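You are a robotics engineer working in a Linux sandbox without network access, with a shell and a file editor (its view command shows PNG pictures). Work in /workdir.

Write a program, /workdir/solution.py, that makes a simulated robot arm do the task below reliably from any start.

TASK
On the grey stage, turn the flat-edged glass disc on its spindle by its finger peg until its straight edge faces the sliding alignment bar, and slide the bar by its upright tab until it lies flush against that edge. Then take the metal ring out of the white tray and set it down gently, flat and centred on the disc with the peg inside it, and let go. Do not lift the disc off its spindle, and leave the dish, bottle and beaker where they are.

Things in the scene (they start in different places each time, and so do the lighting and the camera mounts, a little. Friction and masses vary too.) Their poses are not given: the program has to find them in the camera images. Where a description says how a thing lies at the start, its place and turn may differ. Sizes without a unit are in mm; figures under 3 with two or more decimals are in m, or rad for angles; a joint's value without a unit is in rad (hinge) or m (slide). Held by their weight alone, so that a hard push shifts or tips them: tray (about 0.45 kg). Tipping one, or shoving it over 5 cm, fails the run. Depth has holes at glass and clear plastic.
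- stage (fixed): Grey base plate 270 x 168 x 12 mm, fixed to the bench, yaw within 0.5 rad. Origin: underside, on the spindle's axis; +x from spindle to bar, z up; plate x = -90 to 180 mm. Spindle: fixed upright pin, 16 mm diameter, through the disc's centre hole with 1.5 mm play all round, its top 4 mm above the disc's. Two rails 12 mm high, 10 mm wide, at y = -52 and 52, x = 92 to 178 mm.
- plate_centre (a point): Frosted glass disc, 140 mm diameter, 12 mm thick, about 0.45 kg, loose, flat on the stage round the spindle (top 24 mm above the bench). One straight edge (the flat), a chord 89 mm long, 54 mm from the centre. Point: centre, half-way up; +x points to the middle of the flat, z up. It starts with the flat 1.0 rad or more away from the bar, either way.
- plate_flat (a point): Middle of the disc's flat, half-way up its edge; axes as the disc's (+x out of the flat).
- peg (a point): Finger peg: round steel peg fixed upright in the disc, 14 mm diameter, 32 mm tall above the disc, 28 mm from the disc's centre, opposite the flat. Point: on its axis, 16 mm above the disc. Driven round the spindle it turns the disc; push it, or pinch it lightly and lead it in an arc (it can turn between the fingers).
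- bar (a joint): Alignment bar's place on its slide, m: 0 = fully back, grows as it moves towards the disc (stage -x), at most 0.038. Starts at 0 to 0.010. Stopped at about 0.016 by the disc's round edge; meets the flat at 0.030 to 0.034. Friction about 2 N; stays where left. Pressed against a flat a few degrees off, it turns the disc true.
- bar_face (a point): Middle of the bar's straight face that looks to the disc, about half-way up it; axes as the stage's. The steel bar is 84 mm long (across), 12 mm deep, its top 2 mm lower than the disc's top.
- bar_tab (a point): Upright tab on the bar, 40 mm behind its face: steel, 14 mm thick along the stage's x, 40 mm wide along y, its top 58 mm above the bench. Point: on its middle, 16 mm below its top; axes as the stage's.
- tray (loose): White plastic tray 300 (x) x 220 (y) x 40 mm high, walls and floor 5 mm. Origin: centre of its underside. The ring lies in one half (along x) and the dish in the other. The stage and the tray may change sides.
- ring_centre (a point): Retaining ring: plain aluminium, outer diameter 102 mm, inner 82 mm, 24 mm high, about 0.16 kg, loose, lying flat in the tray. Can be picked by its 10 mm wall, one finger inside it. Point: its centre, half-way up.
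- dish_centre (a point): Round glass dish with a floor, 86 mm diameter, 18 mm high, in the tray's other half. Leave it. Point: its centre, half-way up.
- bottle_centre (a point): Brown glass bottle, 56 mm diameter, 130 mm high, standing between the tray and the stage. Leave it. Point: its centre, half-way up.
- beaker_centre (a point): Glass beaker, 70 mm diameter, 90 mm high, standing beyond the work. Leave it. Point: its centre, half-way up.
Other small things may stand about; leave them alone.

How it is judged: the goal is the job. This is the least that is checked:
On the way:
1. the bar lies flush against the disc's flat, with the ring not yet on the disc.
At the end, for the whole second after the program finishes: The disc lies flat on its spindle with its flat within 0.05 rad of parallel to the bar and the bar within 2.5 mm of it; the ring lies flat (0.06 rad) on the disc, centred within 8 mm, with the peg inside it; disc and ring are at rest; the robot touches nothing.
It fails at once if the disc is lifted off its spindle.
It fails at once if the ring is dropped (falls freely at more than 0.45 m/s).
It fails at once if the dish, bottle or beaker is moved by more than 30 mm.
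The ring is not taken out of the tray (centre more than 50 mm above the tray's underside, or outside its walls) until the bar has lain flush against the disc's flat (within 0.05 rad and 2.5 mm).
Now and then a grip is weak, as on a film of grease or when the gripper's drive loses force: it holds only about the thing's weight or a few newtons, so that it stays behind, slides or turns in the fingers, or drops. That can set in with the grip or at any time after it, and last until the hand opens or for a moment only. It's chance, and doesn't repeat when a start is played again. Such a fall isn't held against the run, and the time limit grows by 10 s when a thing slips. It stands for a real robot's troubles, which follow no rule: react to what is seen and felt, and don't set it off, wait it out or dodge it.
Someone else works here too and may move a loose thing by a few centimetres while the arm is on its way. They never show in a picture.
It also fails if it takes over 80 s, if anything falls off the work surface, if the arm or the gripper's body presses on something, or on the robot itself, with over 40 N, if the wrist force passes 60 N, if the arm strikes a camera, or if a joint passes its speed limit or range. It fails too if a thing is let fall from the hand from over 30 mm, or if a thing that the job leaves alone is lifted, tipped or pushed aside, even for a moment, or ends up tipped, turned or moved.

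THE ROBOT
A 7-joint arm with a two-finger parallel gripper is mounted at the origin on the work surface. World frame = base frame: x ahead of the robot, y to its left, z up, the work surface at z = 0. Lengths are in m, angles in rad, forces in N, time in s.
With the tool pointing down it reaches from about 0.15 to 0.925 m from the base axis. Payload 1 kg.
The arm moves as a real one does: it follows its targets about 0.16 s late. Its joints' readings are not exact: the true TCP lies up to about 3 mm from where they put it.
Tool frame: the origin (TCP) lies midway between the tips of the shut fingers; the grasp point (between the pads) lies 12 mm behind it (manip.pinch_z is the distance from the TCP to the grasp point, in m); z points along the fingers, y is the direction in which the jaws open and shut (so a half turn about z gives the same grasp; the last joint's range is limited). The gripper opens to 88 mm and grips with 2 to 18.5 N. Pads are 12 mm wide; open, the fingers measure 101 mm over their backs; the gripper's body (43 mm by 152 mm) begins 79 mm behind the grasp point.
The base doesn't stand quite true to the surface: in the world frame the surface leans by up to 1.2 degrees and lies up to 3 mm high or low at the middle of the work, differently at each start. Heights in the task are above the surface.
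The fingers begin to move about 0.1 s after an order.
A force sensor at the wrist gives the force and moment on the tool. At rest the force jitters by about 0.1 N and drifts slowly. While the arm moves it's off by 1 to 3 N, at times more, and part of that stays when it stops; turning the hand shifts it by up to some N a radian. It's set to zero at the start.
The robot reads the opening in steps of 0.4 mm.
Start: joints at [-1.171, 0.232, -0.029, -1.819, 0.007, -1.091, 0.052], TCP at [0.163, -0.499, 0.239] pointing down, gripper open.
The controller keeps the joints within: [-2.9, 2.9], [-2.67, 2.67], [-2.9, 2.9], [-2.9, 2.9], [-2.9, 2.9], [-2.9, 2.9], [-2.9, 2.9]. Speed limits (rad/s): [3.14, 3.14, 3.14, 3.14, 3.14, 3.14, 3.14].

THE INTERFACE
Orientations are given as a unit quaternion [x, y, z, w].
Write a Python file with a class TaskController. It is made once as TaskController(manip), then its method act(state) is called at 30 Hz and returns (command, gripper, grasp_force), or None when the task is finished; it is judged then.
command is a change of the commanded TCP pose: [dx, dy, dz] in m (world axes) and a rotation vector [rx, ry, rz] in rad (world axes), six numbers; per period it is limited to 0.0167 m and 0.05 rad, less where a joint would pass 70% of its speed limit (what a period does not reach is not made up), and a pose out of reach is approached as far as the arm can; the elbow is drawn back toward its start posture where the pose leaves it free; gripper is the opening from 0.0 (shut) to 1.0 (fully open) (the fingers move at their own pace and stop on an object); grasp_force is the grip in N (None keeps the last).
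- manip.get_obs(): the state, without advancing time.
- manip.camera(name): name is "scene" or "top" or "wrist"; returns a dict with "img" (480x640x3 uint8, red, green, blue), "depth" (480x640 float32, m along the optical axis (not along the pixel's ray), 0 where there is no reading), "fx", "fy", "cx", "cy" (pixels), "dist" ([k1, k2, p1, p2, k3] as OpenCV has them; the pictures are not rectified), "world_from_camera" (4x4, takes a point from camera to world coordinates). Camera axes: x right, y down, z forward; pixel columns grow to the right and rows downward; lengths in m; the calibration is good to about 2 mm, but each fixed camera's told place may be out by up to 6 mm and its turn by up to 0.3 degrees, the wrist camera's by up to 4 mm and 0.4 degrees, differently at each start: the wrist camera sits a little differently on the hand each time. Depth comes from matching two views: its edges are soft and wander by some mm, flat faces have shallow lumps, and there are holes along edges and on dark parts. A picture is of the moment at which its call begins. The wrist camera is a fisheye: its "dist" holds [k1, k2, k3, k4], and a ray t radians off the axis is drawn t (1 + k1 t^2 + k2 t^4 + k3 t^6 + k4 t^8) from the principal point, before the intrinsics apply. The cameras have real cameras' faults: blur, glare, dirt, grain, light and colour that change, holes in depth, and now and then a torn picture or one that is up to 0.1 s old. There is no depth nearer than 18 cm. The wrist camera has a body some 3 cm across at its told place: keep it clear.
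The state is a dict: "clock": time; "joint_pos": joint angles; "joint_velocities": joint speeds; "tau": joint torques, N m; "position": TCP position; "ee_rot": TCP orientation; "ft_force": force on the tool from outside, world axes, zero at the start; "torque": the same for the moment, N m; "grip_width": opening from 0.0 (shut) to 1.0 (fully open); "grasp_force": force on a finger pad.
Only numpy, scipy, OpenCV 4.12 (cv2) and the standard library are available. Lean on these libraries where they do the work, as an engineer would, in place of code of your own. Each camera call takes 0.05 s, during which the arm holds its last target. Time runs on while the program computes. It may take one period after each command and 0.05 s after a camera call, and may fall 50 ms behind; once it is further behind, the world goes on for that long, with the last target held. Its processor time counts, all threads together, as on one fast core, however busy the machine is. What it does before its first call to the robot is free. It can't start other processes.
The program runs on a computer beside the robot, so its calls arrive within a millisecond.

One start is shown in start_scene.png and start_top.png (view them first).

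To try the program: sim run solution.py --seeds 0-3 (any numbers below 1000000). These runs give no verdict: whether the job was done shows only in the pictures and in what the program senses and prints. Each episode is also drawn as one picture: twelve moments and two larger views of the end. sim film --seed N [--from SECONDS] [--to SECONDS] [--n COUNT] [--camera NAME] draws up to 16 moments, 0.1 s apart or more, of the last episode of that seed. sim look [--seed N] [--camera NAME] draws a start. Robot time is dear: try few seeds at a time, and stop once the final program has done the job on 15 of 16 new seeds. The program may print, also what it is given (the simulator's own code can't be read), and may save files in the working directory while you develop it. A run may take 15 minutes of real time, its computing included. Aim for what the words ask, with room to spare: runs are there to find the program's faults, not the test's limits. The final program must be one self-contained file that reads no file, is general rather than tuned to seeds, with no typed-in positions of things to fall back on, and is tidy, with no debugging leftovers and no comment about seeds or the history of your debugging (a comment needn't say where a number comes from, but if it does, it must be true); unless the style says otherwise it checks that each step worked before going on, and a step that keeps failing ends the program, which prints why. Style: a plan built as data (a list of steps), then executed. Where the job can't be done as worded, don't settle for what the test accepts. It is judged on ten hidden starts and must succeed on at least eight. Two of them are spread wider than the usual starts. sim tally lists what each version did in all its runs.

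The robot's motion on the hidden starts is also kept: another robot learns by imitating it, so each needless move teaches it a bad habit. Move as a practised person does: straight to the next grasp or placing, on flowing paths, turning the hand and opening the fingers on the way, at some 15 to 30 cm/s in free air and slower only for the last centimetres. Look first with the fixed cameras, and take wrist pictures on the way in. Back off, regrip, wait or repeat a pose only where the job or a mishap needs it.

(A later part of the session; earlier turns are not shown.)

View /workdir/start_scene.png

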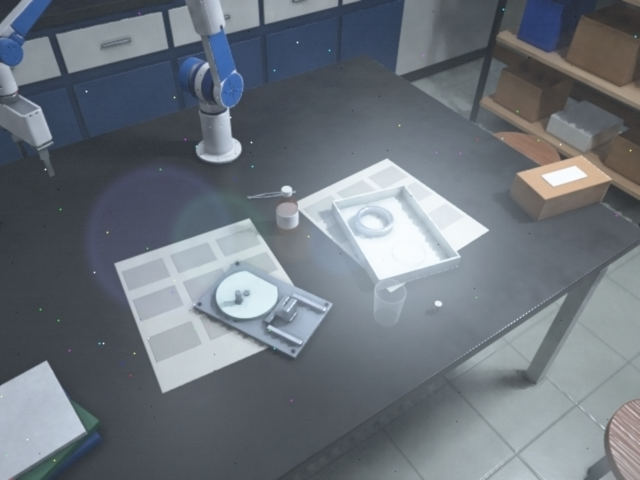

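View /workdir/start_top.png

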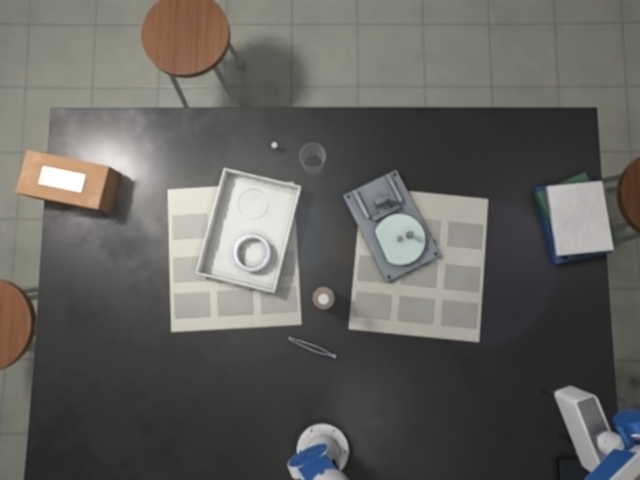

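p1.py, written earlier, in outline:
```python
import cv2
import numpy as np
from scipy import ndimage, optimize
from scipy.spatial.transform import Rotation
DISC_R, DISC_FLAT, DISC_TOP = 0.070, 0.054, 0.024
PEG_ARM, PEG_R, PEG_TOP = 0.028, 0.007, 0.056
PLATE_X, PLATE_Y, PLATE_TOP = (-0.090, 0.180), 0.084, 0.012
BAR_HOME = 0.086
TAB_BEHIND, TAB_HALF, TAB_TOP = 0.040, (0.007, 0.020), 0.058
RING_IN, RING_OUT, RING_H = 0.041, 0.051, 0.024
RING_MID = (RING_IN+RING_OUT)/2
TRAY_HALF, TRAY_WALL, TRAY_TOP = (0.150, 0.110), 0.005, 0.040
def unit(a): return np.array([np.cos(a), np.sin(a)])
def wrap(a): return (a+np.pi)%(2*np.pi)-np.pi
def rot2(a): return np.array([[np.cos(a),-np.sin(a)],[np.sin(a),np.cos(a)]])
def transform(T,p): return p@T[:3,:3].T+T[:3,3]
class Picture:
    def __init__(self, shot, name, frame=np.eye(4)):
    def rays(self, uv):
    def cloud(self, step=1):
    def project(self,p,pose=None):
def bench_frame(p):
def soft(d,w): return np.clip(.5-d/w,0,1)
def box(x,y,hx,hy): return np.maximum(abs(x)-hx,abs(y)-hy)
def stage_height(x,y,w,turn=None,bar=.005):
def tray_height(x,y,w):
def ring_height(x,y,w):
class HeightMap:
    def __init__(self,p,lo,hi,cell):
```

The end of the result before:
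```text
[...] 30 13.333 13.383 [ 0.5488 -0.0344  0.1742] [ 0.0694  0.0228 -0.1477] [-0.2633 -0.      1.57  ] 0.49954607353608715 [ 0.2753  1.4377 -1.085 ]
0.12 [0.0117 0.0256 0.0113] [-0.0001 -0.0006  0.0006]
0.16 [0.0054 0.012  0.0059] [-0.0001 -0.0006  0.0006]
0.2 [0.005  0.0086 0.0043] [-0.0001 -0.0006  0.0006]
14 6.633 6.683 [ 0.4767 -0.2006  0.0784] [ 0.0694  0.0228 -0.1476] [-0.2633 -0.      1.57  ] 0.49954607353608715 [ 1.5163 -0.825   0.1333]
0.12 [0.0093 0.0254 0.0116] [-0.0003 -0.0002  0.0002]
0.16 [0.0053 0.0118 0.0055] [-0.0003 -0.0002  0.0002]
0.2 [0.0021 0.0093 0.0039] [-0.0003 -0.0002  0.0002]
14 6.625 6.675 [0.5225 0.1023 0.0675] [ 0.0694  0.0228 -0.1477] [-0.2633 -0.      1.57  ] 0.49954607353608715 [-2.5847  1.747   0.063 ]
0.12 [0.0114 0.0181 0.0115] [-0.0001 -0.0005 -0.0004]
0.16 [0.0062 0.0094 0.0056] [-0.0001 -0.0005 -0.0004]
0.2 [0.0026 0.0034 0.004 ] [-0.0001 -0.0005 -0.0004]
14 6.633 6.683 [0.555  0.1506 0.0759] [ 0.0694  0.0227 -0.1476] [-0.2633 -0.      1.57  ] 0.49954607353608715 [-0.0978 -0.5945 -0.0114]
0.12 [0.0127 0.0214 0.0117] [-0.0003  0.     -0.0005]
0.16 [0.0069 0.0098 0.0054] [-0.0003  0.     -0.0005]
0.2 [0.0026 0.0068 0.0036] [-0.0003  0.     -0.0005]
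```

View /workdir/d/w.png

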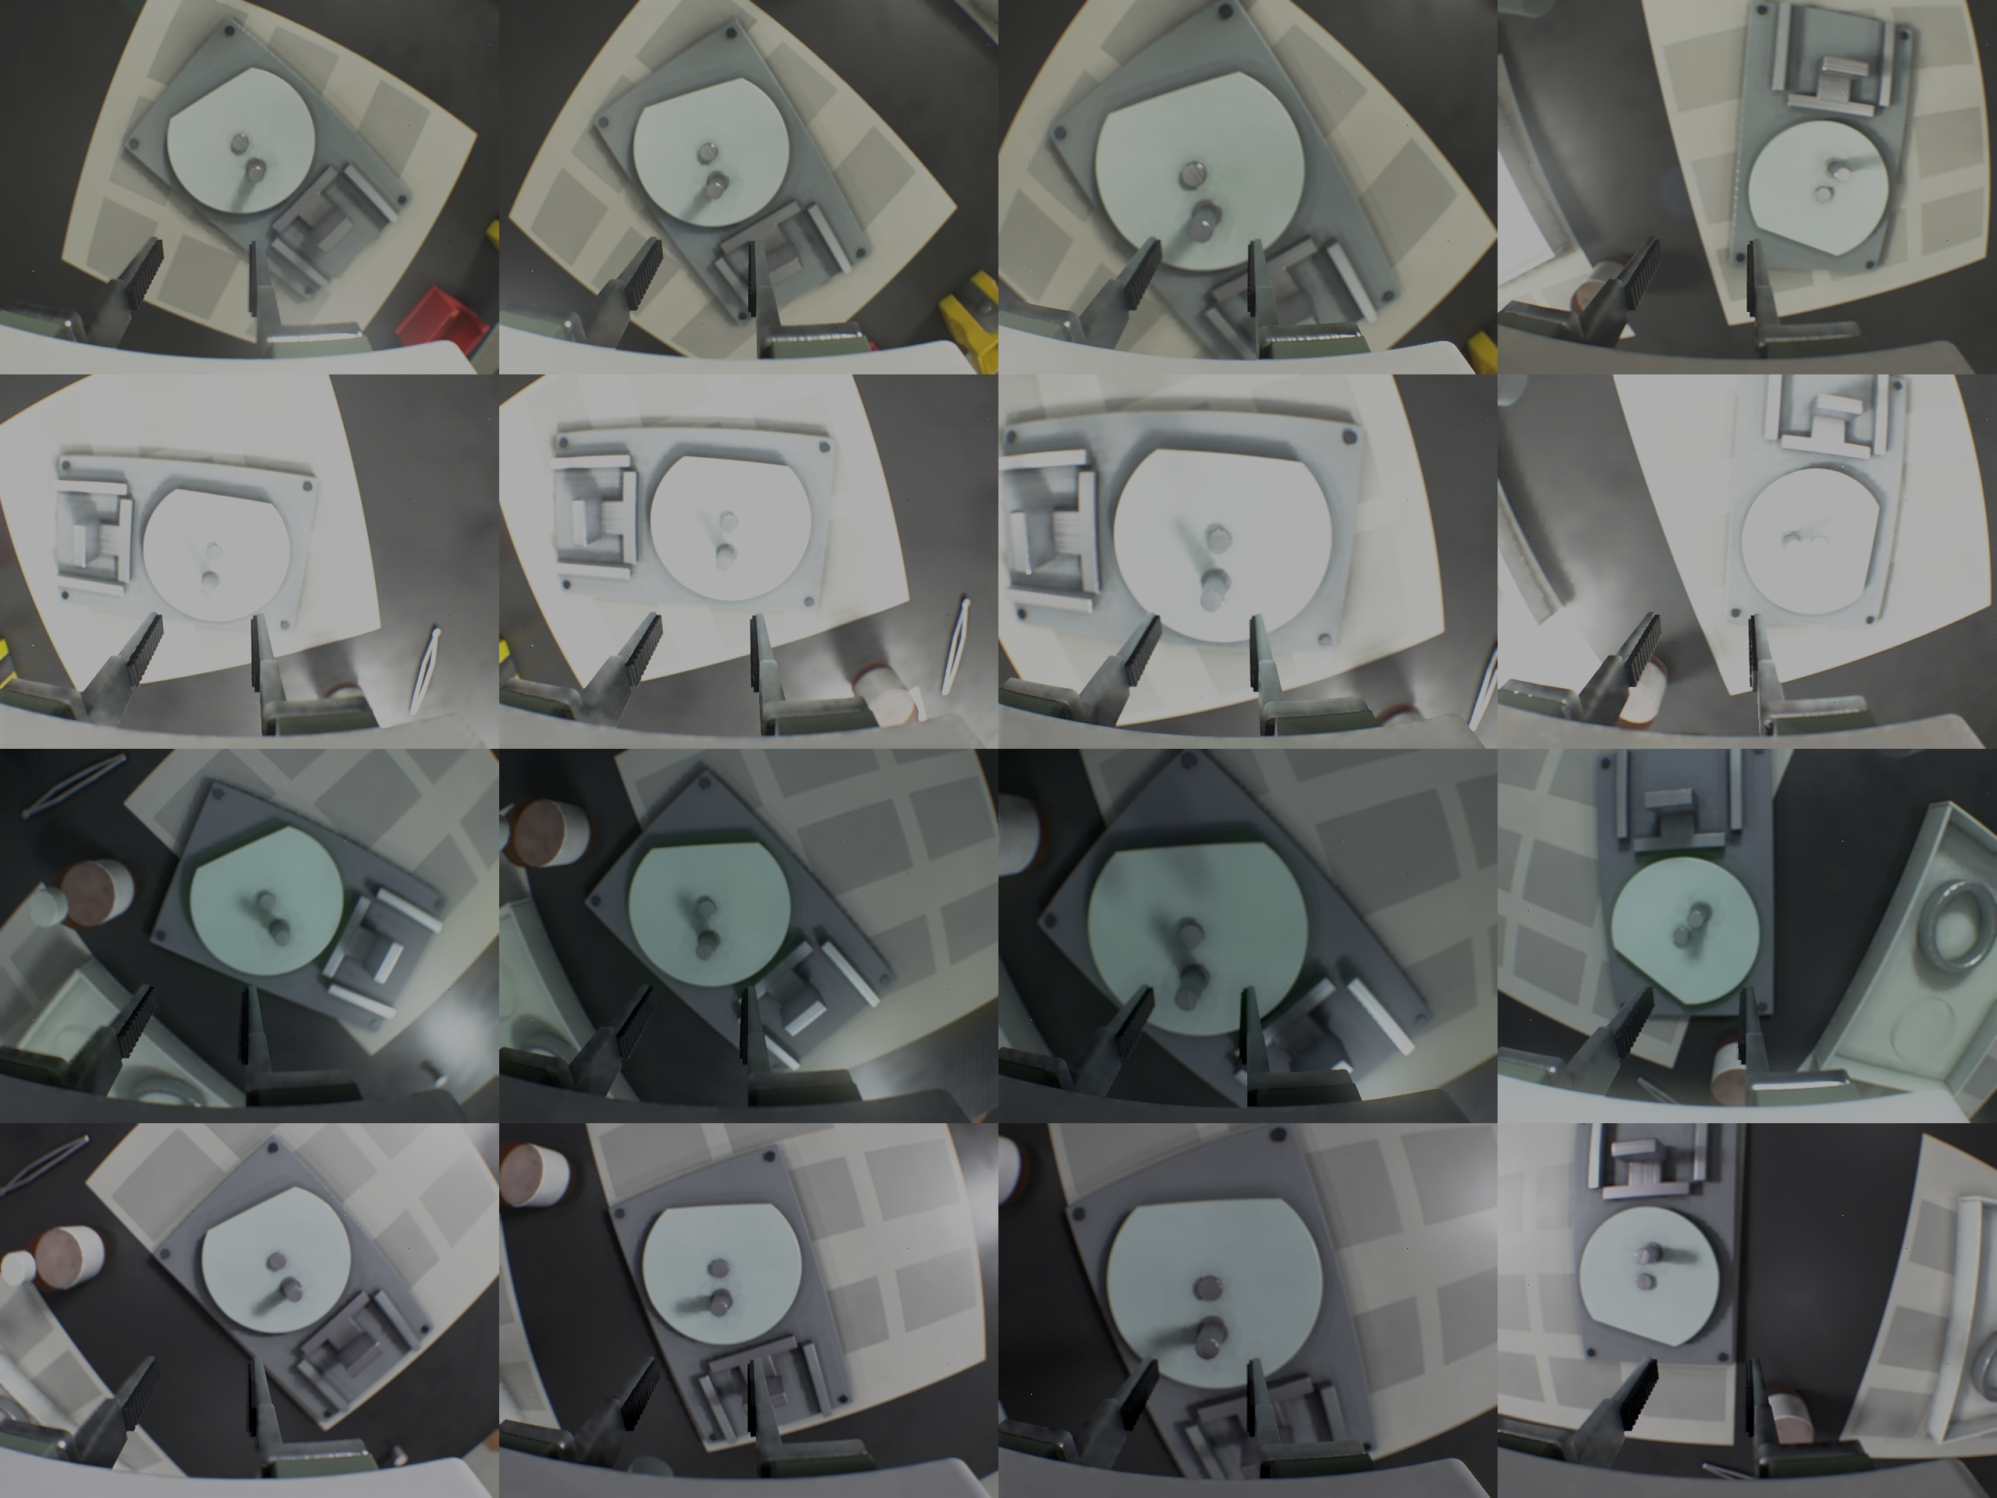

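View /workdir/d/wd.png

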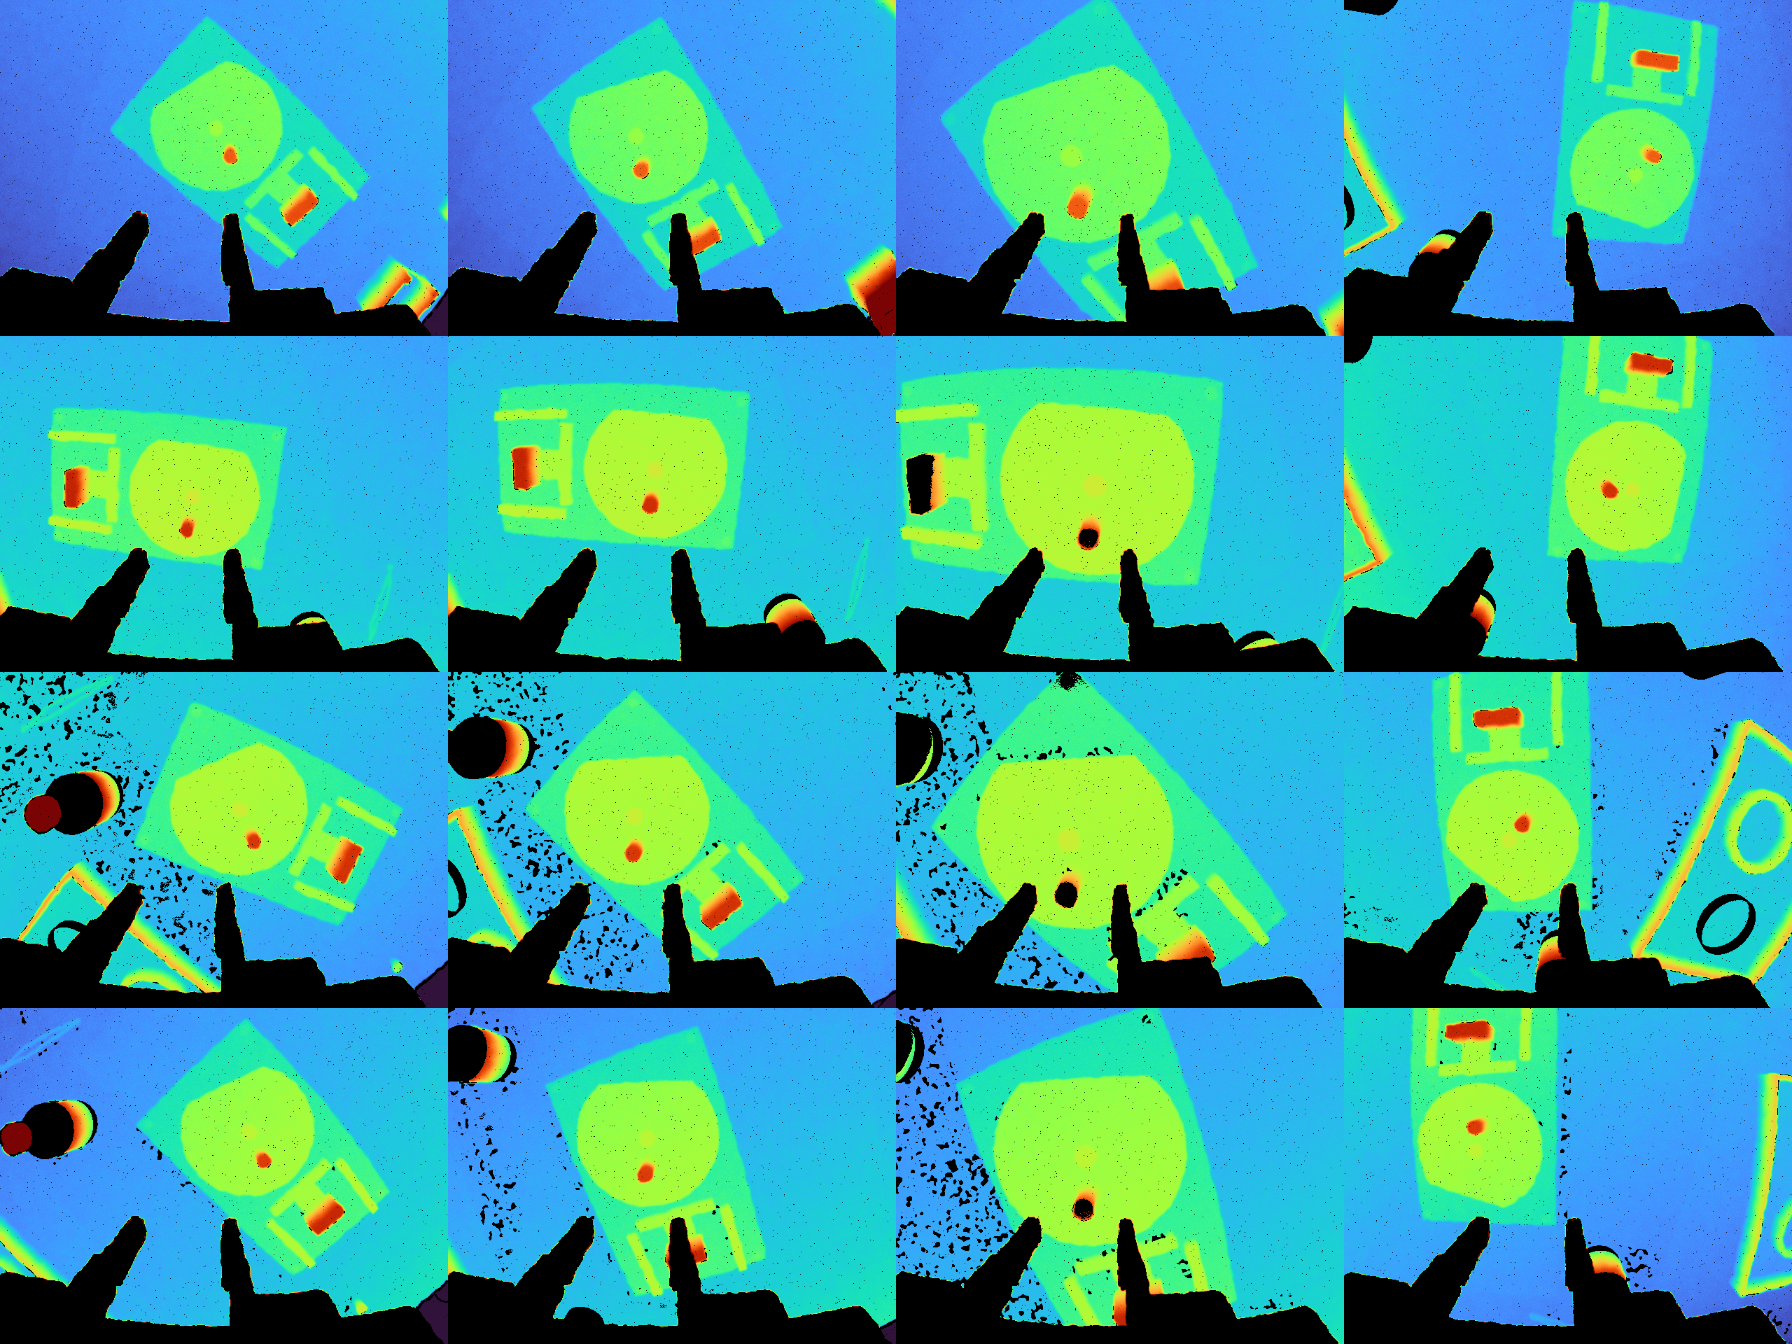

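```bash
cd /workdir; cat > v3.py <<'E'
from p1 import *
import pickle,glob
rows=[]
for f in sorted(glob.glob('d/sal_*')):
    P=pickle.load(open(f,'rb'))['pics']
    m=np.mean([c['depth']==0 for o,c,_ in P],0)
    im=np.mean([c['img'] for o,c,_ in P],0)[...,::-1]; im=np.clip(im*130/im[290:440,120:400].mean(),0,255).astype(np.uint8)
    z=lambda a:cv2.resize(a[290:420,130:370],None,fx=3,fy=3,interpolation=cv2.INTER_NEAREST)
    a=z(im); b=cv2.cvtColor(z((m*255).astype(np.uint8)),cv2.COLOR_GRAY2BGR)
    c=z(P[15][1]['img'][...,::-1]).copy()
    cv2.drawContours(c,cv2.findContours(z((P[15][1]['depth']==0).astype(np.uint8)),cv2.RETR_LIST,1)[0],-1,(0,0,255),1)
    o,cc,_=P[15]; R=Rotation.from_quat(o['ee_rot']).as_matrix()
    for s in(-1,1):
      for x in(-.006,.006):
        for y in (.022,.0285):
          u=Picture(cc,'wrist').project(o['position']+R@[x,s*y,0])[0]; cv2.circle(a,tuple(((u-[130,290])*3+1).astype(int).tolist()),2,(0,255,0),-1)
    rows.append(np.hstack([a,b,c]))
cv2.imwrite('d/w.png',np.vstack(rows))
E
python3 v3.py
```

View /workdir/d/w.png

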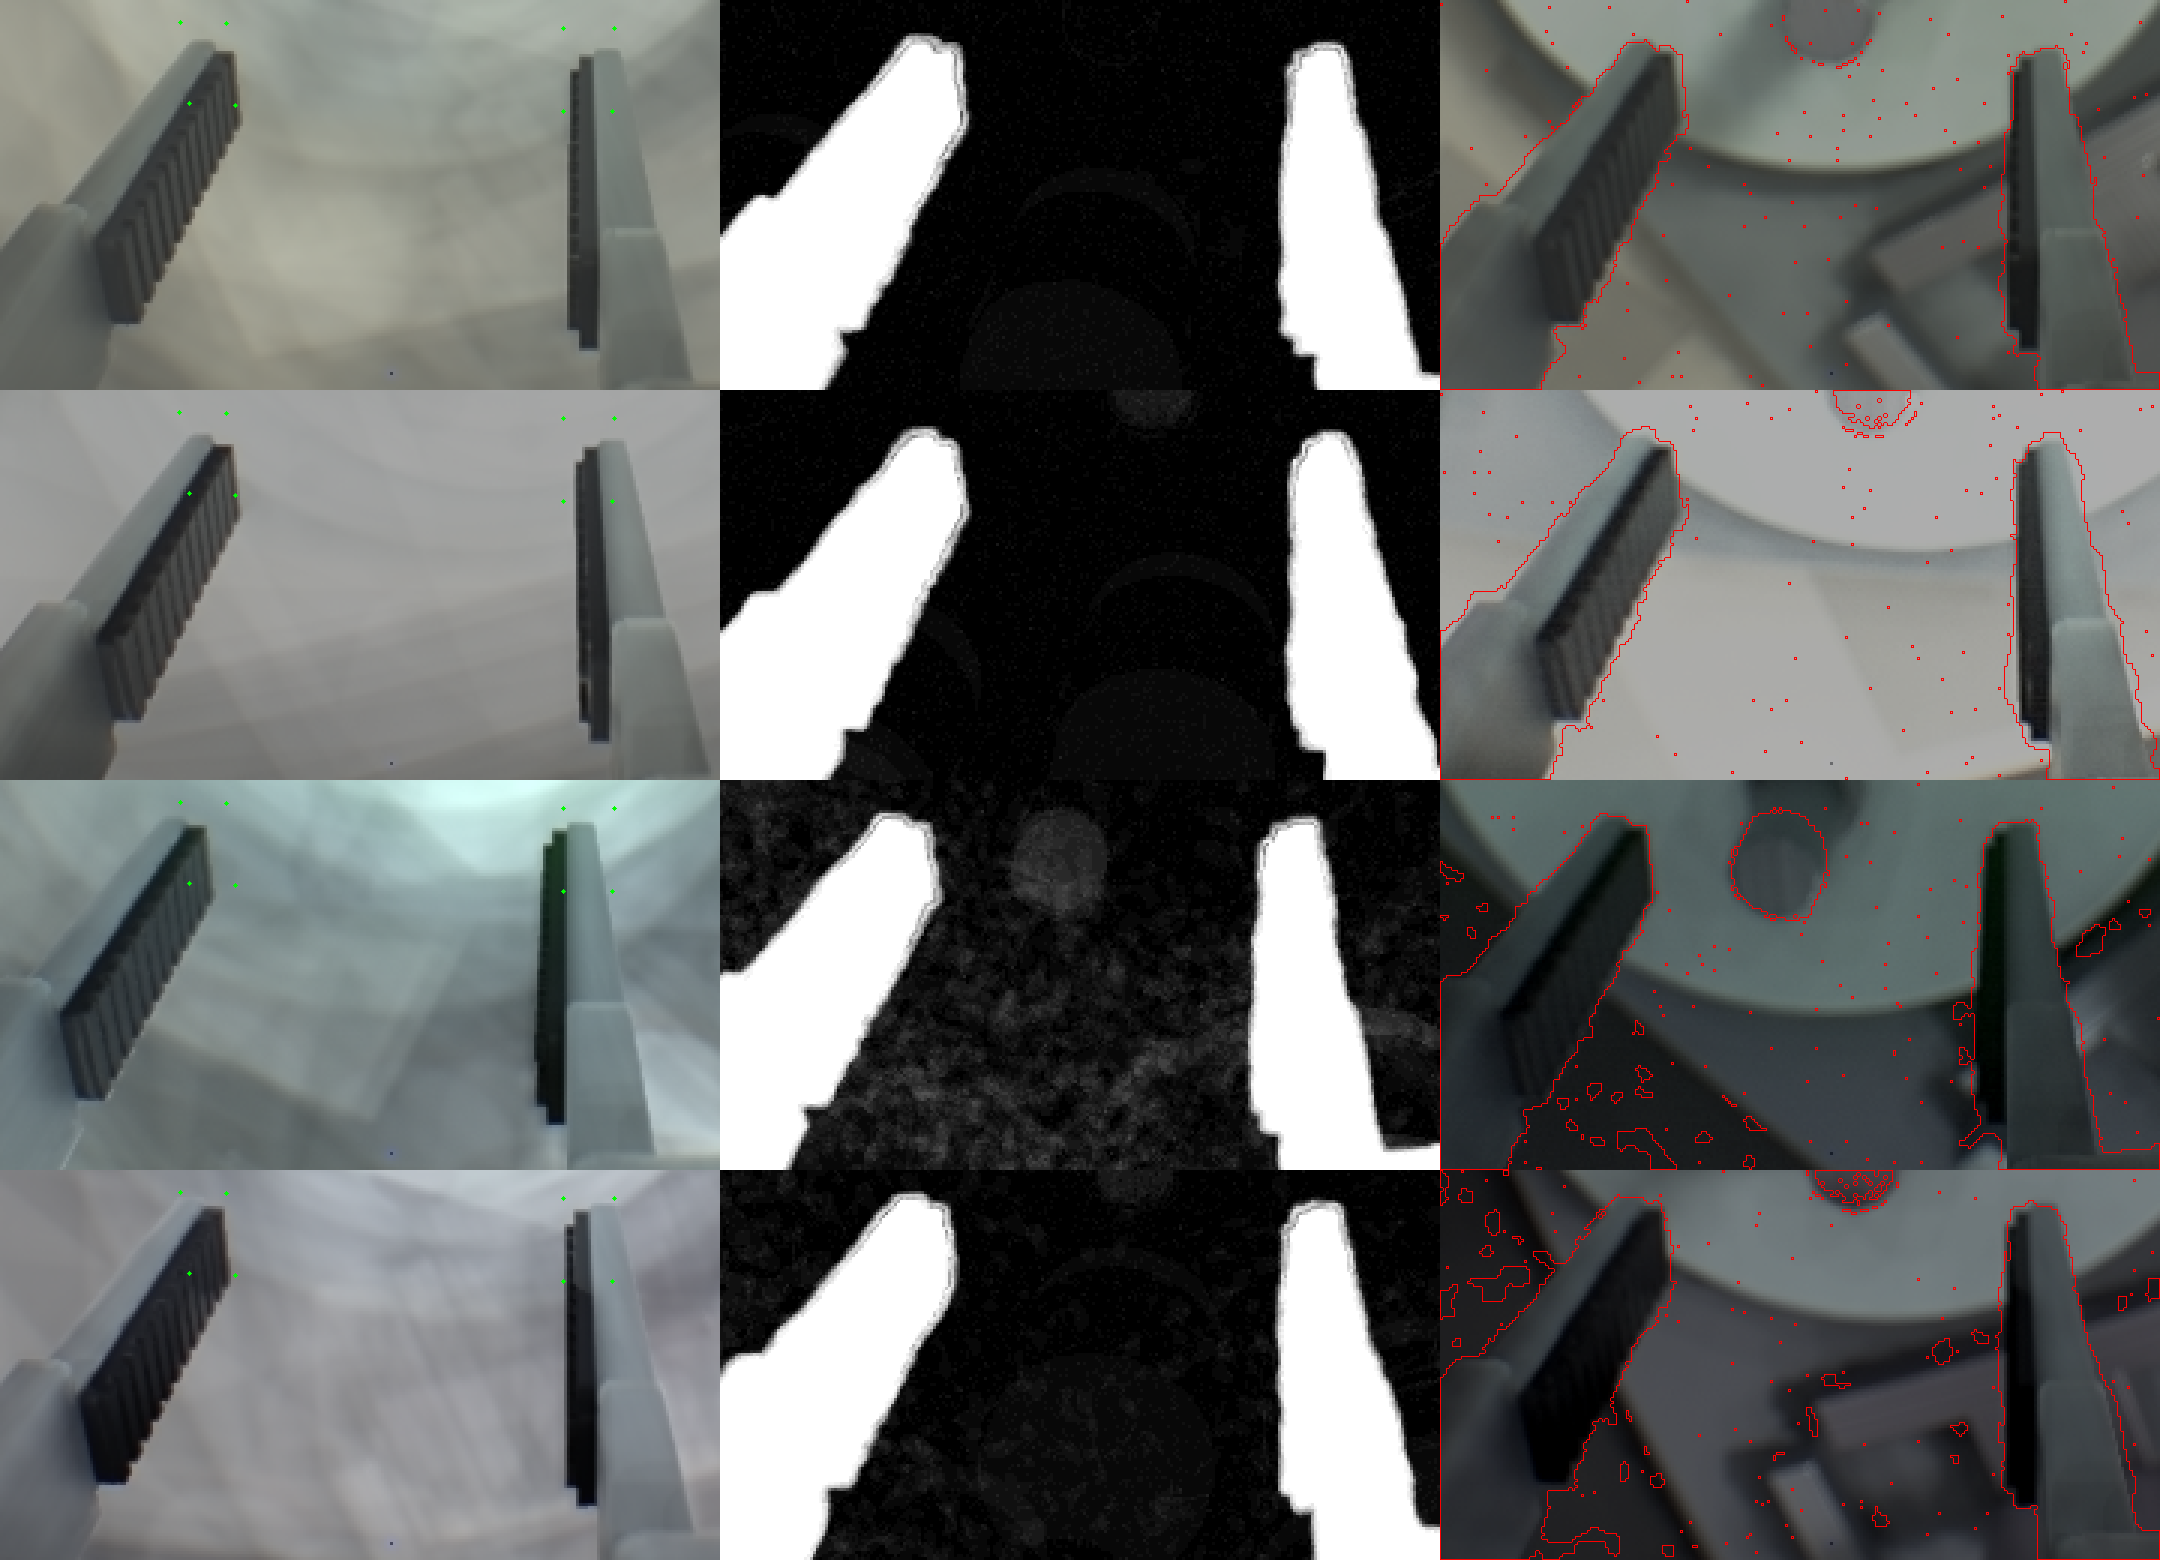

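```bash
cd /workdir; cat p1.py > p2.py; cat >> p2.py <<'E'

RAYS={}
class Relief:
    """A depth picture as heights above the local bench plane."""
    def __init__(self, pic, around, step=2):
        self.pic=pic
        key=(pic.K[0,0],step)
        if key not in RAYS:
            v,u=np.mgrid[0:480:step,0:640:step]
            RAYS[key]=pic.rays(np.c_[u.ravel(),v.ravel()]).reshape(*u.shape,3).astype(np.float32)
        depth=cv2.medianBlur(pic.depth,3)[::step,::step]
        self.dirs=RAYS[key]@pic.pose[:3,:3].T.astype(np.float32)
        self.eye=pic.pose[:3,3]
        self.p=self.dirs*depth[...,None]+self.eye.astype(np.float32)
        self.valid=(depth>0)&(np.hypot(*np.moveaxis(self.p[...,:2]-np.float32(around),-1,0))<.25)
        self.inner=cv2.erode(self.valid.astype(np.uint8),np.ones((3,3)))>0
        self.plane=np.zeros(3); self.around=np.asarray(around)
    def level(self,model):
        p=self.p[::3,::3][self.inner[::3,::3]].astype(float)
        e=p[:,2]-model(p[:,:2]); A=np.c_[p[:,:2]-self.around,np.ones(len(p))]
        c=np.array([0,0,np.median(e)])
        for band in (.005,.003,.002):
            k=abs(e-A@c)<band; c=np.linalg.lstsq(A[k],e[k],rcond=None)[0]
        self.plane=c
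        self.h=self.p[...,2]-((self.p[...,:2]-self.around)@c[:2]+c[2])
        return k.mean()
    def outline(self,level,top,most=400):
        out=[]
        h=self.h-level
        for a,b in ((np.s_[1:],np.s_[:-1]),(np.s_[:,1:],np.s_[:,:-1])):
            k=(h[a]*h[b]<0)&self.inner[a]&self.inner[b]
            w=(h[a][k]/(h[a][k]-h[b][k]))[:,None]
            out.append(self.p[a][k]*(1-w)+self.p[b][k]*w)
        p=np.concatenate(out); p=p[::len(p)//most+1]
        up=p+(self.eye-p)*((top-level)/(self.eye[2]-p[:,2:]))
        return np.stack([p[:,:2],up[:,:2]])

def local(xy,pose): return np.moveaxis((xy-pose[:2])@rot2(pose[2]),-1,0)
def stage_res(q,o):
    turn,bar,dx,dy=q[3:7]; c,s=unit(turn)
    x,y=local(o[0],q); plate=box(x-.045,y,.135,PLATE_Y).min(0)
    x,y=local(o[1],q); 
    mid=np.minimum.reduce([np.maximum(np.hypot(x-dx,y-dy)-DISC_R,c*(x-dx)+s*(y-dy)-DISC_FLAT),box(x-.135,abs(y)-.052,.043,.005),box(x-(BAR_HOME-bar+.006),y,.006,.042)]).min(0)
    x,y=local(o[2],q)
    hi=np.minimum(np.hypot(x-dx+c*PEG_ARM,y-dy+s*PEG_ARM)-PEG_R,box(x-(BAR_HOME-bar+TAB_BEHIND),y,*TAB_HALF)).min(0)
    return [plate,mid,hi]
def fit_stage(r,q):
    q=np.array(q,float)
    r.level(lambda xy: stage_height(*local(xy,q),.001,q[3],q[4]))
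    o=[r.outline(.006,.012),r.outline(.018,.024,600),r.outline(.041,.057,150)]
    for band in (.02,.005):
        keep=[a[:,abs(e)<band] for a,e in zip(o,stage_res(q,o))]
        q=optimize.least_squares(lambda q:np.r_[np.concatenate(stage_res(q,keep)),q[5:7]],q,loss='cauchy',f_scale=band/4,x_scale=[1,1,10,15,1,1,1],max_nfev=8,ftol=1e-3).x
    return q,o
E
cat > t2.py <<'E'
from p2 import *
import pickle,glob,time
np.set_printoptions(precision=1,suppress=True,linewidth=170)
init={'0.460':(0,[.46,-.215,-.4,-2.9]),'0.465':(2,[.465,-.225,-.5,-1.5]),'0.495':(3,[.495,.11,.5,2.9]),'0.530':(1,[.53,.155,.1,2.4])}
from scipy.optimize import least_squares
res={}
for f in sorted(glob.glob('d/sal_*')):
    P=pickle.load(open(f,'rb'))['pics']; k,q0=init[f[6:11]]
    top=pickle.load(open(f'd/cap{k}.pkl','rb'))['top'][0]
    T=bench_frame(Picture(top,'top').cloud()); F=np.linalg.inv(T)
    r=Relief(Picture(top,'top',F),q0[:2],1)
    p=r.p[r.valid]; x,y=local(p[:,:2],np.array(q0)); k=np.hypot(x,y)<.09
    q0[3]=min(np.arange(-3.1,3.15,.1),key=lambda a:((stage_height(x[k],y[k],.012,a)-p[k,2])**2).sum())
    q,o=fit_stage(r,q0+[.005,0,0]); print('top',q*1000); q1=q
    A=[];B=[];V=[]
    for i,(ob,c,o2) in enumerate(P[:29]):
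        if i<3: continue
        t=time.process_time()
        r=Relief(Picture(c,'wrist',F),q1[:2]); q,o=fit_stage(r,q1)
        t=time.process_time()-t
        e=stage_res(q,o); R=Rotation.from_quat(ob['ee_rot']).as_matrix()
        if i%2: print(i,q*1000,r.plane*1000,'med',np.array([np.median(a[abs(a)<.004]) for a in e])*1000,[(int((abs(a)<.0015).sum()),len(a)) for a in e],round(t,3),round(np.arctan2(R[1,0],R[0,0]),2),ob['position'][2].round(3))
        h=r.pic.pose[2,3]-.02-.1476
        V.append(np.r_[q[:2],np.arctan2(R[1,0],R[0,0]),h])
        A.append(np.c_[np.eye(2),-R[:2,:2],-R[:2,:2]*h]);B.append(q[:2])
    A=np.vstack(A);B=np.hstack(B); x=np.linalg.lstsq(A,B,rcond=None)[0]; print('centre, tool-frame correction at tip depth, per m',x*1000,'rms',np.std(A@x-B)*1000)
E
python3 t2.py
```

```text
top [ 462.8 -216.6 -386.3 2836.6    7.4   -0.5    0.1]
3 [ 459.3 -219.5 -422.3 2855.8    6.4    0.2   -0. ] [ 4.2 -0.8 -3. ] med [-0.5 -0.2 -0.5] [(323, 360), (392, 456), (130, 134)] 0.036 1.7 0.18
5 [ 459.3 -218.4 -422.4 2852.7    6.1    0.4   -0.1] [ 3.9  0.3 -3.2] med [-0.2 -0.1 -0.4] [(325, 349), (344, 411), (123, 129)] 0.017 2.02 0.173
7 [ 460.  -217.7 -423.7 2848.6    6.9   -0.2   -0.5] [ 3.9  0.7 -3.3] med [-0.4 -0.1 -0.2] [(307, 351), (346, 397), (111, 113)] 0.016 2.14 0.17
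9 [ 459.6 -218.  -422.2 2856.5    6.4    0.1   -0.2] [ 3.8  0.7 -3.3] med [-0.4 -0.1 -0.5] [(335, 363), (361, 415), (104, 105)] 0.018 2.16 0.155
11 [ 459.6 -218.4 -420.7 2852.7    6.6   -0.2    0.1] [ 3.7  0.6 -3.2] med [-0.3 -0.2 -0.1] [(369, 389), (436, 478), (133, 134)] 0.019 2.16 0.106
13 [ 459.9 -218.1 -425.9 2859.4    7.1   -0.5   -0.7] [ 3.5  0.5 -3.2] med [-0.3 -0.2 -0.3] [(360, 379), (431, 486), (114, 114)] 0.019 2.16 0.077
15 [ 459.8 -218.2 -425.4 2857.1    7.    -0.5   -0.6] [ 3.6  0.5 -3.1] med [-0.4 -0.2 -0.3] [(354, 383), (450, 490), (118, 118)] 0.019 2.16 0.075
17 [ 459.8 -217.9 -423.5 2849.6    6.7   -0.    -0.4] [ 4.   0.6 -3.3] med [-0.4 -0.1 -0.2] [(357, 382), (394, 452), (118, 121)] 0.017 2.16 0.131
19 [ 459.9 -218.1 -423.1 2847.6    6.5   -0.1   -0.5] [ 4.2  0.4 -3.4] med [-0.2  0.  -0.2] [(323, 347), (346, 403), (131, 131)] 0.017 2.03 0.171
21 [ 457.4 -219.6 -420.7 2849.2    6.5    0.1   -0.1] [ 4.1 -2.3 -3.3] med [-0.4 -0.2 -0.3] [(260, 289), (365, 426), (138, 146)] 0.018 1.11 0.171
23 [ 454.7 -217.9 -423.  2848.1    6.6   -0.    -0.3] [ 0.5 -3.6 -3.4] med [-0.4 -0.1 -0.1] [(284, 302), (384, 454), (73, 91)] 0.017 -0.05 0.172
25 [ 454.7 -217.6 -421.5 2851.5    7.2   -0.5    0.1] [-0.3 -3.1 -3.3] med [-0.1 -0.1 -0.3] [(215, 223), (361, 417), (62, 79)] 0.017 -0.4 0.17
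27 [ 454.8 -217.8 -420.6 2839.6    7.3   -0.7    0.3] [-0.4 -3.1 -3.3] med [-0.4 -0.2 -0.3] [(217, 217), (356, 418), (71, 91)] 0.016 -0.4 0.17
centre, tool-frame correction at tip depth, per m [ 457.3 -217.     2.5   -1.1   -2.3   -1.9] rms 0.24026330547905483
top [  461.9  -223.3  -472.6 -1645.2    -0.3     1.2    -0.7]
3 [  459.1  -223.4  -494.  -1605.3    -0.1     1.3    -0.1] [10.9 -1.2  1.8] med [-0.7 -0.5 -0.3] [(213, 268), (308, 373), (113, 129)] 0.077 -1.9 0.182
5 [  460.5  -224.1  -490.9 -1615.8     1.6    -0.8     0.2] [10.7 -1.1  1.4] med [-0.5 -0.4 -0.4] [(274, 301), (335, 409), (62, 84)] 0.017 -1.97 0.176
7 [  458.6  -222.8  -492.6 -1618.7    -0.8     1.9     0.1] [10.8 -1.1  1.3] med [-0.7 -0.2 -0.1] [(257, 308), (360, 425), (66, 90)] 0.019 -2.0 0.173
9 [  460.9  -224.   -494.  -1617.      1.4    -0.8    -0.1] [10.7 -1.   1.2] med [-0.5 -0.2 -0.3] [(288, 324), (392, 450), (67, 84)] 0.017 -2.0 0.158
11 [  460.6  -224.   -494.8 -1608.9     1.8    -1.1    -0.4] [10.5 -1.   1. ] med [-0.5 -0.4 -0.2] [(316, 354), (446, 510), (80, 100)] 0.019 -2.0 0.109
13 [  457.9  -223.1  -493.  -1612.2    -0.8     1.3    -0. ] [10.6 -0.7  0.9] med [-0.9 -0.3 -0.3] [(292, 388), (465, 519), (90, 92)] 0.018 -2.0 0.08
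15 [  457.6  -223.   -492.9 -1619.1    -1.1     1.7    -0.1] [10.5 -0.6  0.9] med [-0.8 -0.4 -0.2] [(299, 382), (456, 508), (66, 66)] 0.019 -2.0 0.078
17 [  458.4  -222.8  -493.9 -1619.3    -0.3     1.3    -0.1] [10.7 -1.1  1.1] med [-0.9 -0.3 -0.4] [(250, 334), (398, 475), (75, 95)] 0.019 -2.0 0.134
19 [  460.8  -223.8  -494.2 -1615.      2.1    -0.8    -0.2] [10.8 -0.5  1.2] med [-0.6 -0.3 -0.6] [(268, 317), (357, 433), (58, 82)] 0.017 -1.92 0.173
21 [  460.   -224.5  -492.3 -1617.5     2.     -1.6    -0.5] [9.9 2.6 1.3] med [-0.5 -0.5 -0.6] [(302, 348), (415, 481), (130, 140)] 0.019 -1.37 0.174
23 [  458.5  -226.2  -488.  -1616.1     1.4    -0.5     0.8] [6.7 5.  1.4] med [-0.8 -0.3 -0.5] [(230, 275), (374, 437), (67, 80)] 0.016 -0.69 0.174
25 [  459.3  -225.5  -496.1 -1628.1     1.7    -1.     -0.9] [5.7 5.3 1.4] med [-0.4 -0.2 -0.2] [(210, 225), (353, 409), (134, 138)] 0.018 -0.5 0.173
27 [  458.7  -226.4  -490.4 -1617.2     1.6    -0.7     0.6] [5.6 5.2 1.4] med [-0.6 -0.3 -0.3] [(203, 225), (364, 428), (139, 142)] 0.018 -0.5 0.173
centre, tool-frame correction at tip depth, per m [ 460.8 -225.5    0.8   -3.     4.4    9.2] rms 0.7944050290004768
top [ 495.5  111.7  453.8 2370.8    7.2   -0.6    0.8]
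3 [ 499.3   98.1  440.5 2419.5    7.6    0.2    0. ] [ 4.3 -2.7  9.6] med [-0.4 -0.2 -0.6] [(185, 289), (363, 530), (59, 89)] 0.065 2.13 0.173
5 [ 500.3   98.   440.7 2418.6    8.     0.2   -0.2] [ 4.8 -1.7  9.6] med [-0.4 -0.2 -0.3] [(219, 322), (384, 575), (60, 97)] 0.042 2.64 0.166
7 [ 500.9   98.3  441.1 2414.3    7.9   -0.2   -0.1] [ 5.  -1.4  9.5] med [-0.5 -0.2 -0.1] [(213, 321), (357, 559), (74, 112)] 0.019 2.79 0.163
9 [ 500.7   98.3  439.9 2418.6    8.5   -0.1   -0.3] [ 5.1 -1.1  9.5] med [-0.4 -0.1 -0.1] [(223, 330), (350, 567), (71, 113)] 0.017 2.82 0.148
11 [ 500.9   98.1  440.6 2406.     8.2   -0.2    0.1] [ 5.1 -1.2  9.6] med [-0.3 -0.1 -0.3] [(196, 313), (331, 513), (76, 115)] 0.021 2.82 0.098
13 [ 501.    98.2  440.6 2406.3    8.2   -0.3   -0. ] [ 5.2 -1.2  9.6] med [-0.4 -0.1 -0.1] [(236, 281), (378, 463), (82, 88)] 0.018 2.82 0.07
15 [ 500.6   98.1  439.3 2403.7    8.1   -0.1   -0.2] [ 5.4 -1.2  9.6] med [-0.5 -0.1 -0.2] [(239, 282), (351, 438), (70, 76)] 0.02 2.82 0.068
17 [ 501.    98.3  440.8 2405.7    8.2   -0.2   -0.2] [ 5.2 -1.1  9.5] med [-0.6 -0.1 -0.2] [(214, 322), (326, 529), (76, 118)] 0.018 2.82 0.118
19 [ 500.6   98.4  440.3 2422.4    8.4   -0.3   -0.5] [ 5.2 -1.2  9.5] med [-0.3 -0.3 -0.4] [(208, 316), (366, 574), (68, 101)] 0.018 2.69 0.163
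21 [ 497.6   98.9  440.2 2422.4    6.8    0.5   -0.5] [ 3.1 -1.2  9.5] med [-0.3 -0.2  0. ] [(252, 374), (379, 525), (66, 101)] 0.017 1.84 0.164
23 [ 498.   101.9  441.1 2415.6    8.5   -0.6    0.2] [1.3 0.9 9.5] med [-0.4 -0.1 -0.1] [(187, 285), (390, 594), (77, 100)] 0.02 0.8 0.165
25 [ 498.3  103.3  439.2 2409.3    8.7   -0.8   -0.5] [1.1 1.6 9.5] med [-0.1 -0.2 -0.3] [(209, 396), (246, 403), (71, 83)] 0.018 0.5 0.163
27 [ 498.2  103.2  439.4 2407.9    8.5   -0.8   -0.3] [1.1 1.6 9.6] med [-0.3 -0.2 -0.2] [(215, 400), (357, 593), (68, 85)] 0.016 0.5 0.163
centre, tool-frame correction at tip depth, per m [500.6 101.2   1.1   2.8   1.3  -0.5] rms 0.21203183323120048
top [ 528.   155.3   72.3 2953.     5.9    1.4   -0.2]
3 [ 528.8  157.8   72.  2840.9    6.     0.3    0.1] [ 1.2  5.5 -0.1] med [-0.6 -0.3 -0.6] [(286, 348), (372, 458), (59, 97)] 0.067 2.15 0.181
5 [ 528.3  158.3   71.  2842.     6.2    0.1   -0.4] [ 2.8  5.8 -0.1] med [-0.6 -0.2 -0.3] [(287, 342), (317, 393), (60, 97)] 0.029 2.7 0.175
7 [ 528.3  158.5   70.1 2855.6    6.4   -0.2   -0.2] [ 3.3  6.1 -0.1] med [-0.7 -0.2 -0.4] [(273, 337), (356, 419), (49, 84)] 0.017 2.86 0.172
9 [ 528.4  158.1   73.7 2837.6    6.6   -0.4    0.2] [ 3.5  6.3 -0.1] med [-0.4 -0.2 -0.2] [(304, 352), (376, 443), (41, 78)] 0.016 2.88 0.157
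11 [ 528.4  158.    73.1 2835.9    6.5   -0.3    0.2] [ 3.6  6.3 -0.2] med [-0.5 -0.2 -0.4] [(302, 339), (423, 479), (52, 83)] 0.017 2.88 0.107
13 [ 528.6  158.4   69.3 2843.4    6.8   -0.8   -0.3] [ 3.6  6.4 -0.2] med [-0.5 -0.2 -0.5] [(298, 305), (387, 426), (97, 99)] 0.017 2.88 0.078
15 [ 528.6  158.    72.5 2842.9    7.2   -0.6    0.1] [ 3.8  6.4 -0.2] med [-0.4 -0.2 -0.4] [(292, 306), (377, 423), (71, 73)] 0.017 2.88 0.076
17 [ 528.5  158.4   72.6 2840.6    6.6   -0.4   -0.2] [ 3.8  6.4 -0.1] med [-0.6 -0.2 -0.3] [(322, 360), (416, 474), (50, 83)] 0.018 2.88 0.133
19 [ 528.3  158.3   72.6 2846.7    5.9   -0.1   -0.2] [ 3.2  6.4 -0.1] med [-0.5 -0.1 -0.5] [(293, 340), (360, 414), (46, 79)] 0.017 2.73 0.172
21 [ 527.9  158.4   73.7 2839.3    5.5    0.6    0. ] [-0.   7.3 -0.1] med [-0.1 -0.3 -0.4] [(258, 298), (371, 445), (58, 86)] 0.017 1.78 0.172
23 [ 529.4  158.    74.9 2839.4    6.6   -0.4    0.1] [-1.2 11.5 -0.1] med [-0.5 -0.1 -0.3] [(262, 308), (407, 466), (75, 84)] 0.024 0.58 0.172
25 [ 529.6  158.5   70.9 2841.4    6.8   -0.8   -0.5] [-0.  13.2 -0.2] med [-0.3 -0.2 -0.3] [(202, 227), (357, 425), (72, 99)] 0.017 0.1 0.171
27 [ 529.6  158.3   74.2 2829.5    6.6   -0.6   -0.1] [-0.1 13.1 -0.1] med [-0.3 -0.3 -0. ] [(194, 217), (349, 413), (65, 93)] 0.017 0.1 0.171
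centre, tool-frame correction at tip depth, per m [528.9 158.1  -0.2  -0.1  -1.7   1.3] rms 0.31449133934952866
```

```bash
cd /workdir; cat > t3.py <<'E'
from p2 import *
import pickle,glob,time
np.set_printoptions(precision=2,suppress=True,linewidth=170)
def corners(w,side,m):
    hw,t0,t1,z0,hw1=m
    return np.array([[x*h,side*(w/2+y*t),z] for x in(-1,1) for y in(0,1) for h,t,z in((hw,t0,z0),(hw1,t1,-.036))])
def sd(pts,X,c,shift):
    p=(c-X[:3,3]-shift)@X[:3,:3]; p=(p[:,:2]/p[:,2:])
    h=p[cv2.convexHull(p.astype(np.float32),returnPoints=False)[:,0]]
    e=np.roll(h,-1,0)-h; n=np.c_[e[:,1],-e[:,0]]/np.linalg.norm(e,axis=1)[:,None]
    return (pts@n.T-(h*n).sum(1)).max(1)
m0=np.array([.006,.0065,.0065,0,.006])
def data(o,c):
    H=np.eye(4);H[:3,:3]=Rotation.from_quat(o['ee_rot']).as_matrix();H[:3,3]=o['position']
    X=np.linalg.inv(H)@c['world_from_camera']; pic=Picture(c,'wrist'); w=o['grip_width']*.088
    m=cv2.morphologyEx((cv2.medianBlur(c['depth'],3)==0).astype(np.uint8),cv2.MORPH_OPEN,np.ones((7,7)))
    uv=max(cv2.findContours(m,cv2.RETR_EXTERNAL,cv2.CHAIN_APPROX_NONE)[0],key=cv2.contourArea)[:,0]
    pts=pic.rays(uv)[:,:2]; out=[]
    for s in(-1,1):
        p=(np.array([.006,s*w/2,-.027])-X[:3,3])@X[:3,:3]
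        k=(abs(sd(pts,X,corners(w,s,m0),0))<.045)&(pts[:,1]<p[1]/p[2]); out.append((pts[k],X,w,s))
    return out
S=[];S0=[]
for f,k in zip(sorted(glob.glob('d/sal_*')),(0,2,3,1)):
    P=pickle.load(open(f,'rb'))['pics']; S.append(sum([data(*P[i][:2]) for i in (5,9,12)],[]))
    d=pickle.load(open(f'd/cap{k}.pkl','rb')); S0.append(data(d['st'],d['wrist'][0]))
def res(D,sh,m,dil): return np.concatenate([sd(p,X,corners(w,s,m),sh)-dil for p,X,w,s in D])
truth=-np.array([(2.5,-1.1),(.8,-3),(1.1,2.8),(-.2,-.1)])/1000
def allres(v):
    sh=v[6:].reshape(4,3)
    return np.r_[np.concatenate([res(a+b*2,s,v[:5],v[5]) for a,b,s in zip(S,S0,sh)]),10*(sh[:,:2]-truth).ravel()]
v=optimize.least_squares(allres,np.r_[m0,.004,np.zeros(12)],loss='soft_l1',f_scale=.004,x_scale=.001).x
print(v[:6]*1000, np.std(allres(v))*419); print(np.c_[v[6:].reshape(4,3),truth]*1000)
for m,dil in((v[:5],v[5]),(m0,.003)):
  for a,b in zip(S,S0):
    print(*[optimize.least_squares(lambda s:res(D,s,m,dil),np.zeros(3),loss='soft_l1',f_scale=.004,x_scale=.001).x*1000 for D in(a,b,a+b*3)])
E
python3 t3.py
```

```text
[ 5.28  6.24 10.71 43.31  5.95  2.03] 1.514213565051079
[[ 1.74 -1.08 44.55 -2.5   1.1 ]
 [ 0.93 -1.79 47.56 -0.8   3.  ]
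 [ 0.39  2.32 45.92 -1.1  -2.8 ]
 [-1.08 -0.53 46.82  0.2   0.1 ]]
[ 1.89 -1.   44.64] [ 1.6  -1.18 44.37] [ 1.71 -1.1  44.5 ]
[ 0.98 -1.82 47.42] [ 0.92 -1.75 47.6 ] [ 0.94 -1.79 47.55]
[ 0.01  2.19 47.09] [ 0.58  2.39 45.24] [ 0.45  2.35 45.74]
[-0.87 -0.46 46.76] [-1.28 -0.6  46.75] [-1.13 -0.55 46.83]
[ 2.13 -1.18  2.72] [ 2.04 -1.31  1.81] [ 2.13 -1.22  2.07]
[ 1.21 -1.99  5.52] [ 1.45 -1.82  4.9 ] [ 1.4  -1.88  5.02]
[0.12 1.97 5.32] [0.93 2.23 2.73] [0.76 2.2  3.46]
[-0.9  -0.72  5.43] [-0.94 -0.71  4.34] [-0.87 -0.69  4.65]
```

```bash
cd /workdir; sed -i 's/^truth=-/truth=/; s/10\*(sh\[:,:2\]-truth).ravel()\]/10*(sh[:,:2]-truth).ravel(),100*sh[:,2].mean()]/' t3.py; python3 t3.py
```

```text
[ 5.43  6.33  8.2  -2.68  5.7   1.71] 1.3476474654731287
[[ 1.94 -1.05 -1.67  2.5  -1.1 ]
 [ 1.12 -1.77  1.36  0.8  -3.  ]
 [ 0.6   2.37 -0.32  1.1   2.8 ]
 [-0.91 -0.5   0.63 -0.2  -0.1 ]]
[ 2.12 -0.96 -1.65] [ 1.77 -1.15 -1.8 ] [ 1.89 -1.08 -1.68]
[ 1.19 -1.78  1.18] [ 1.09 -1.72  1.44] [ 1.12 -1.76  1.36]
[0.23 2.24 0.79] [ 0.74  2.41 -0.92] [ 0.63  2.38 -0.45]
[-0.66 -0.42  0.52] [-1.12 -0.58  0.61] [-0.96 -0.52  0.65]
[ 2.13 -1.18  2.72] [ 2.04 -1.31  1.81] [ 2.13 -1.22  2.07]
[ 1.21 -1.99  5.52] [ 1.45 -1.82  4.9 ] [ 1.4  -1.88  5.02]
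[0.12 1.97 5.32] [0.93 2.23 2.73] [0.76 2.2  3.46]
[-0.9  -0.72  5.43] [-0.94 -0.71  4.34] [-0.87 -0.69  4.65]
```

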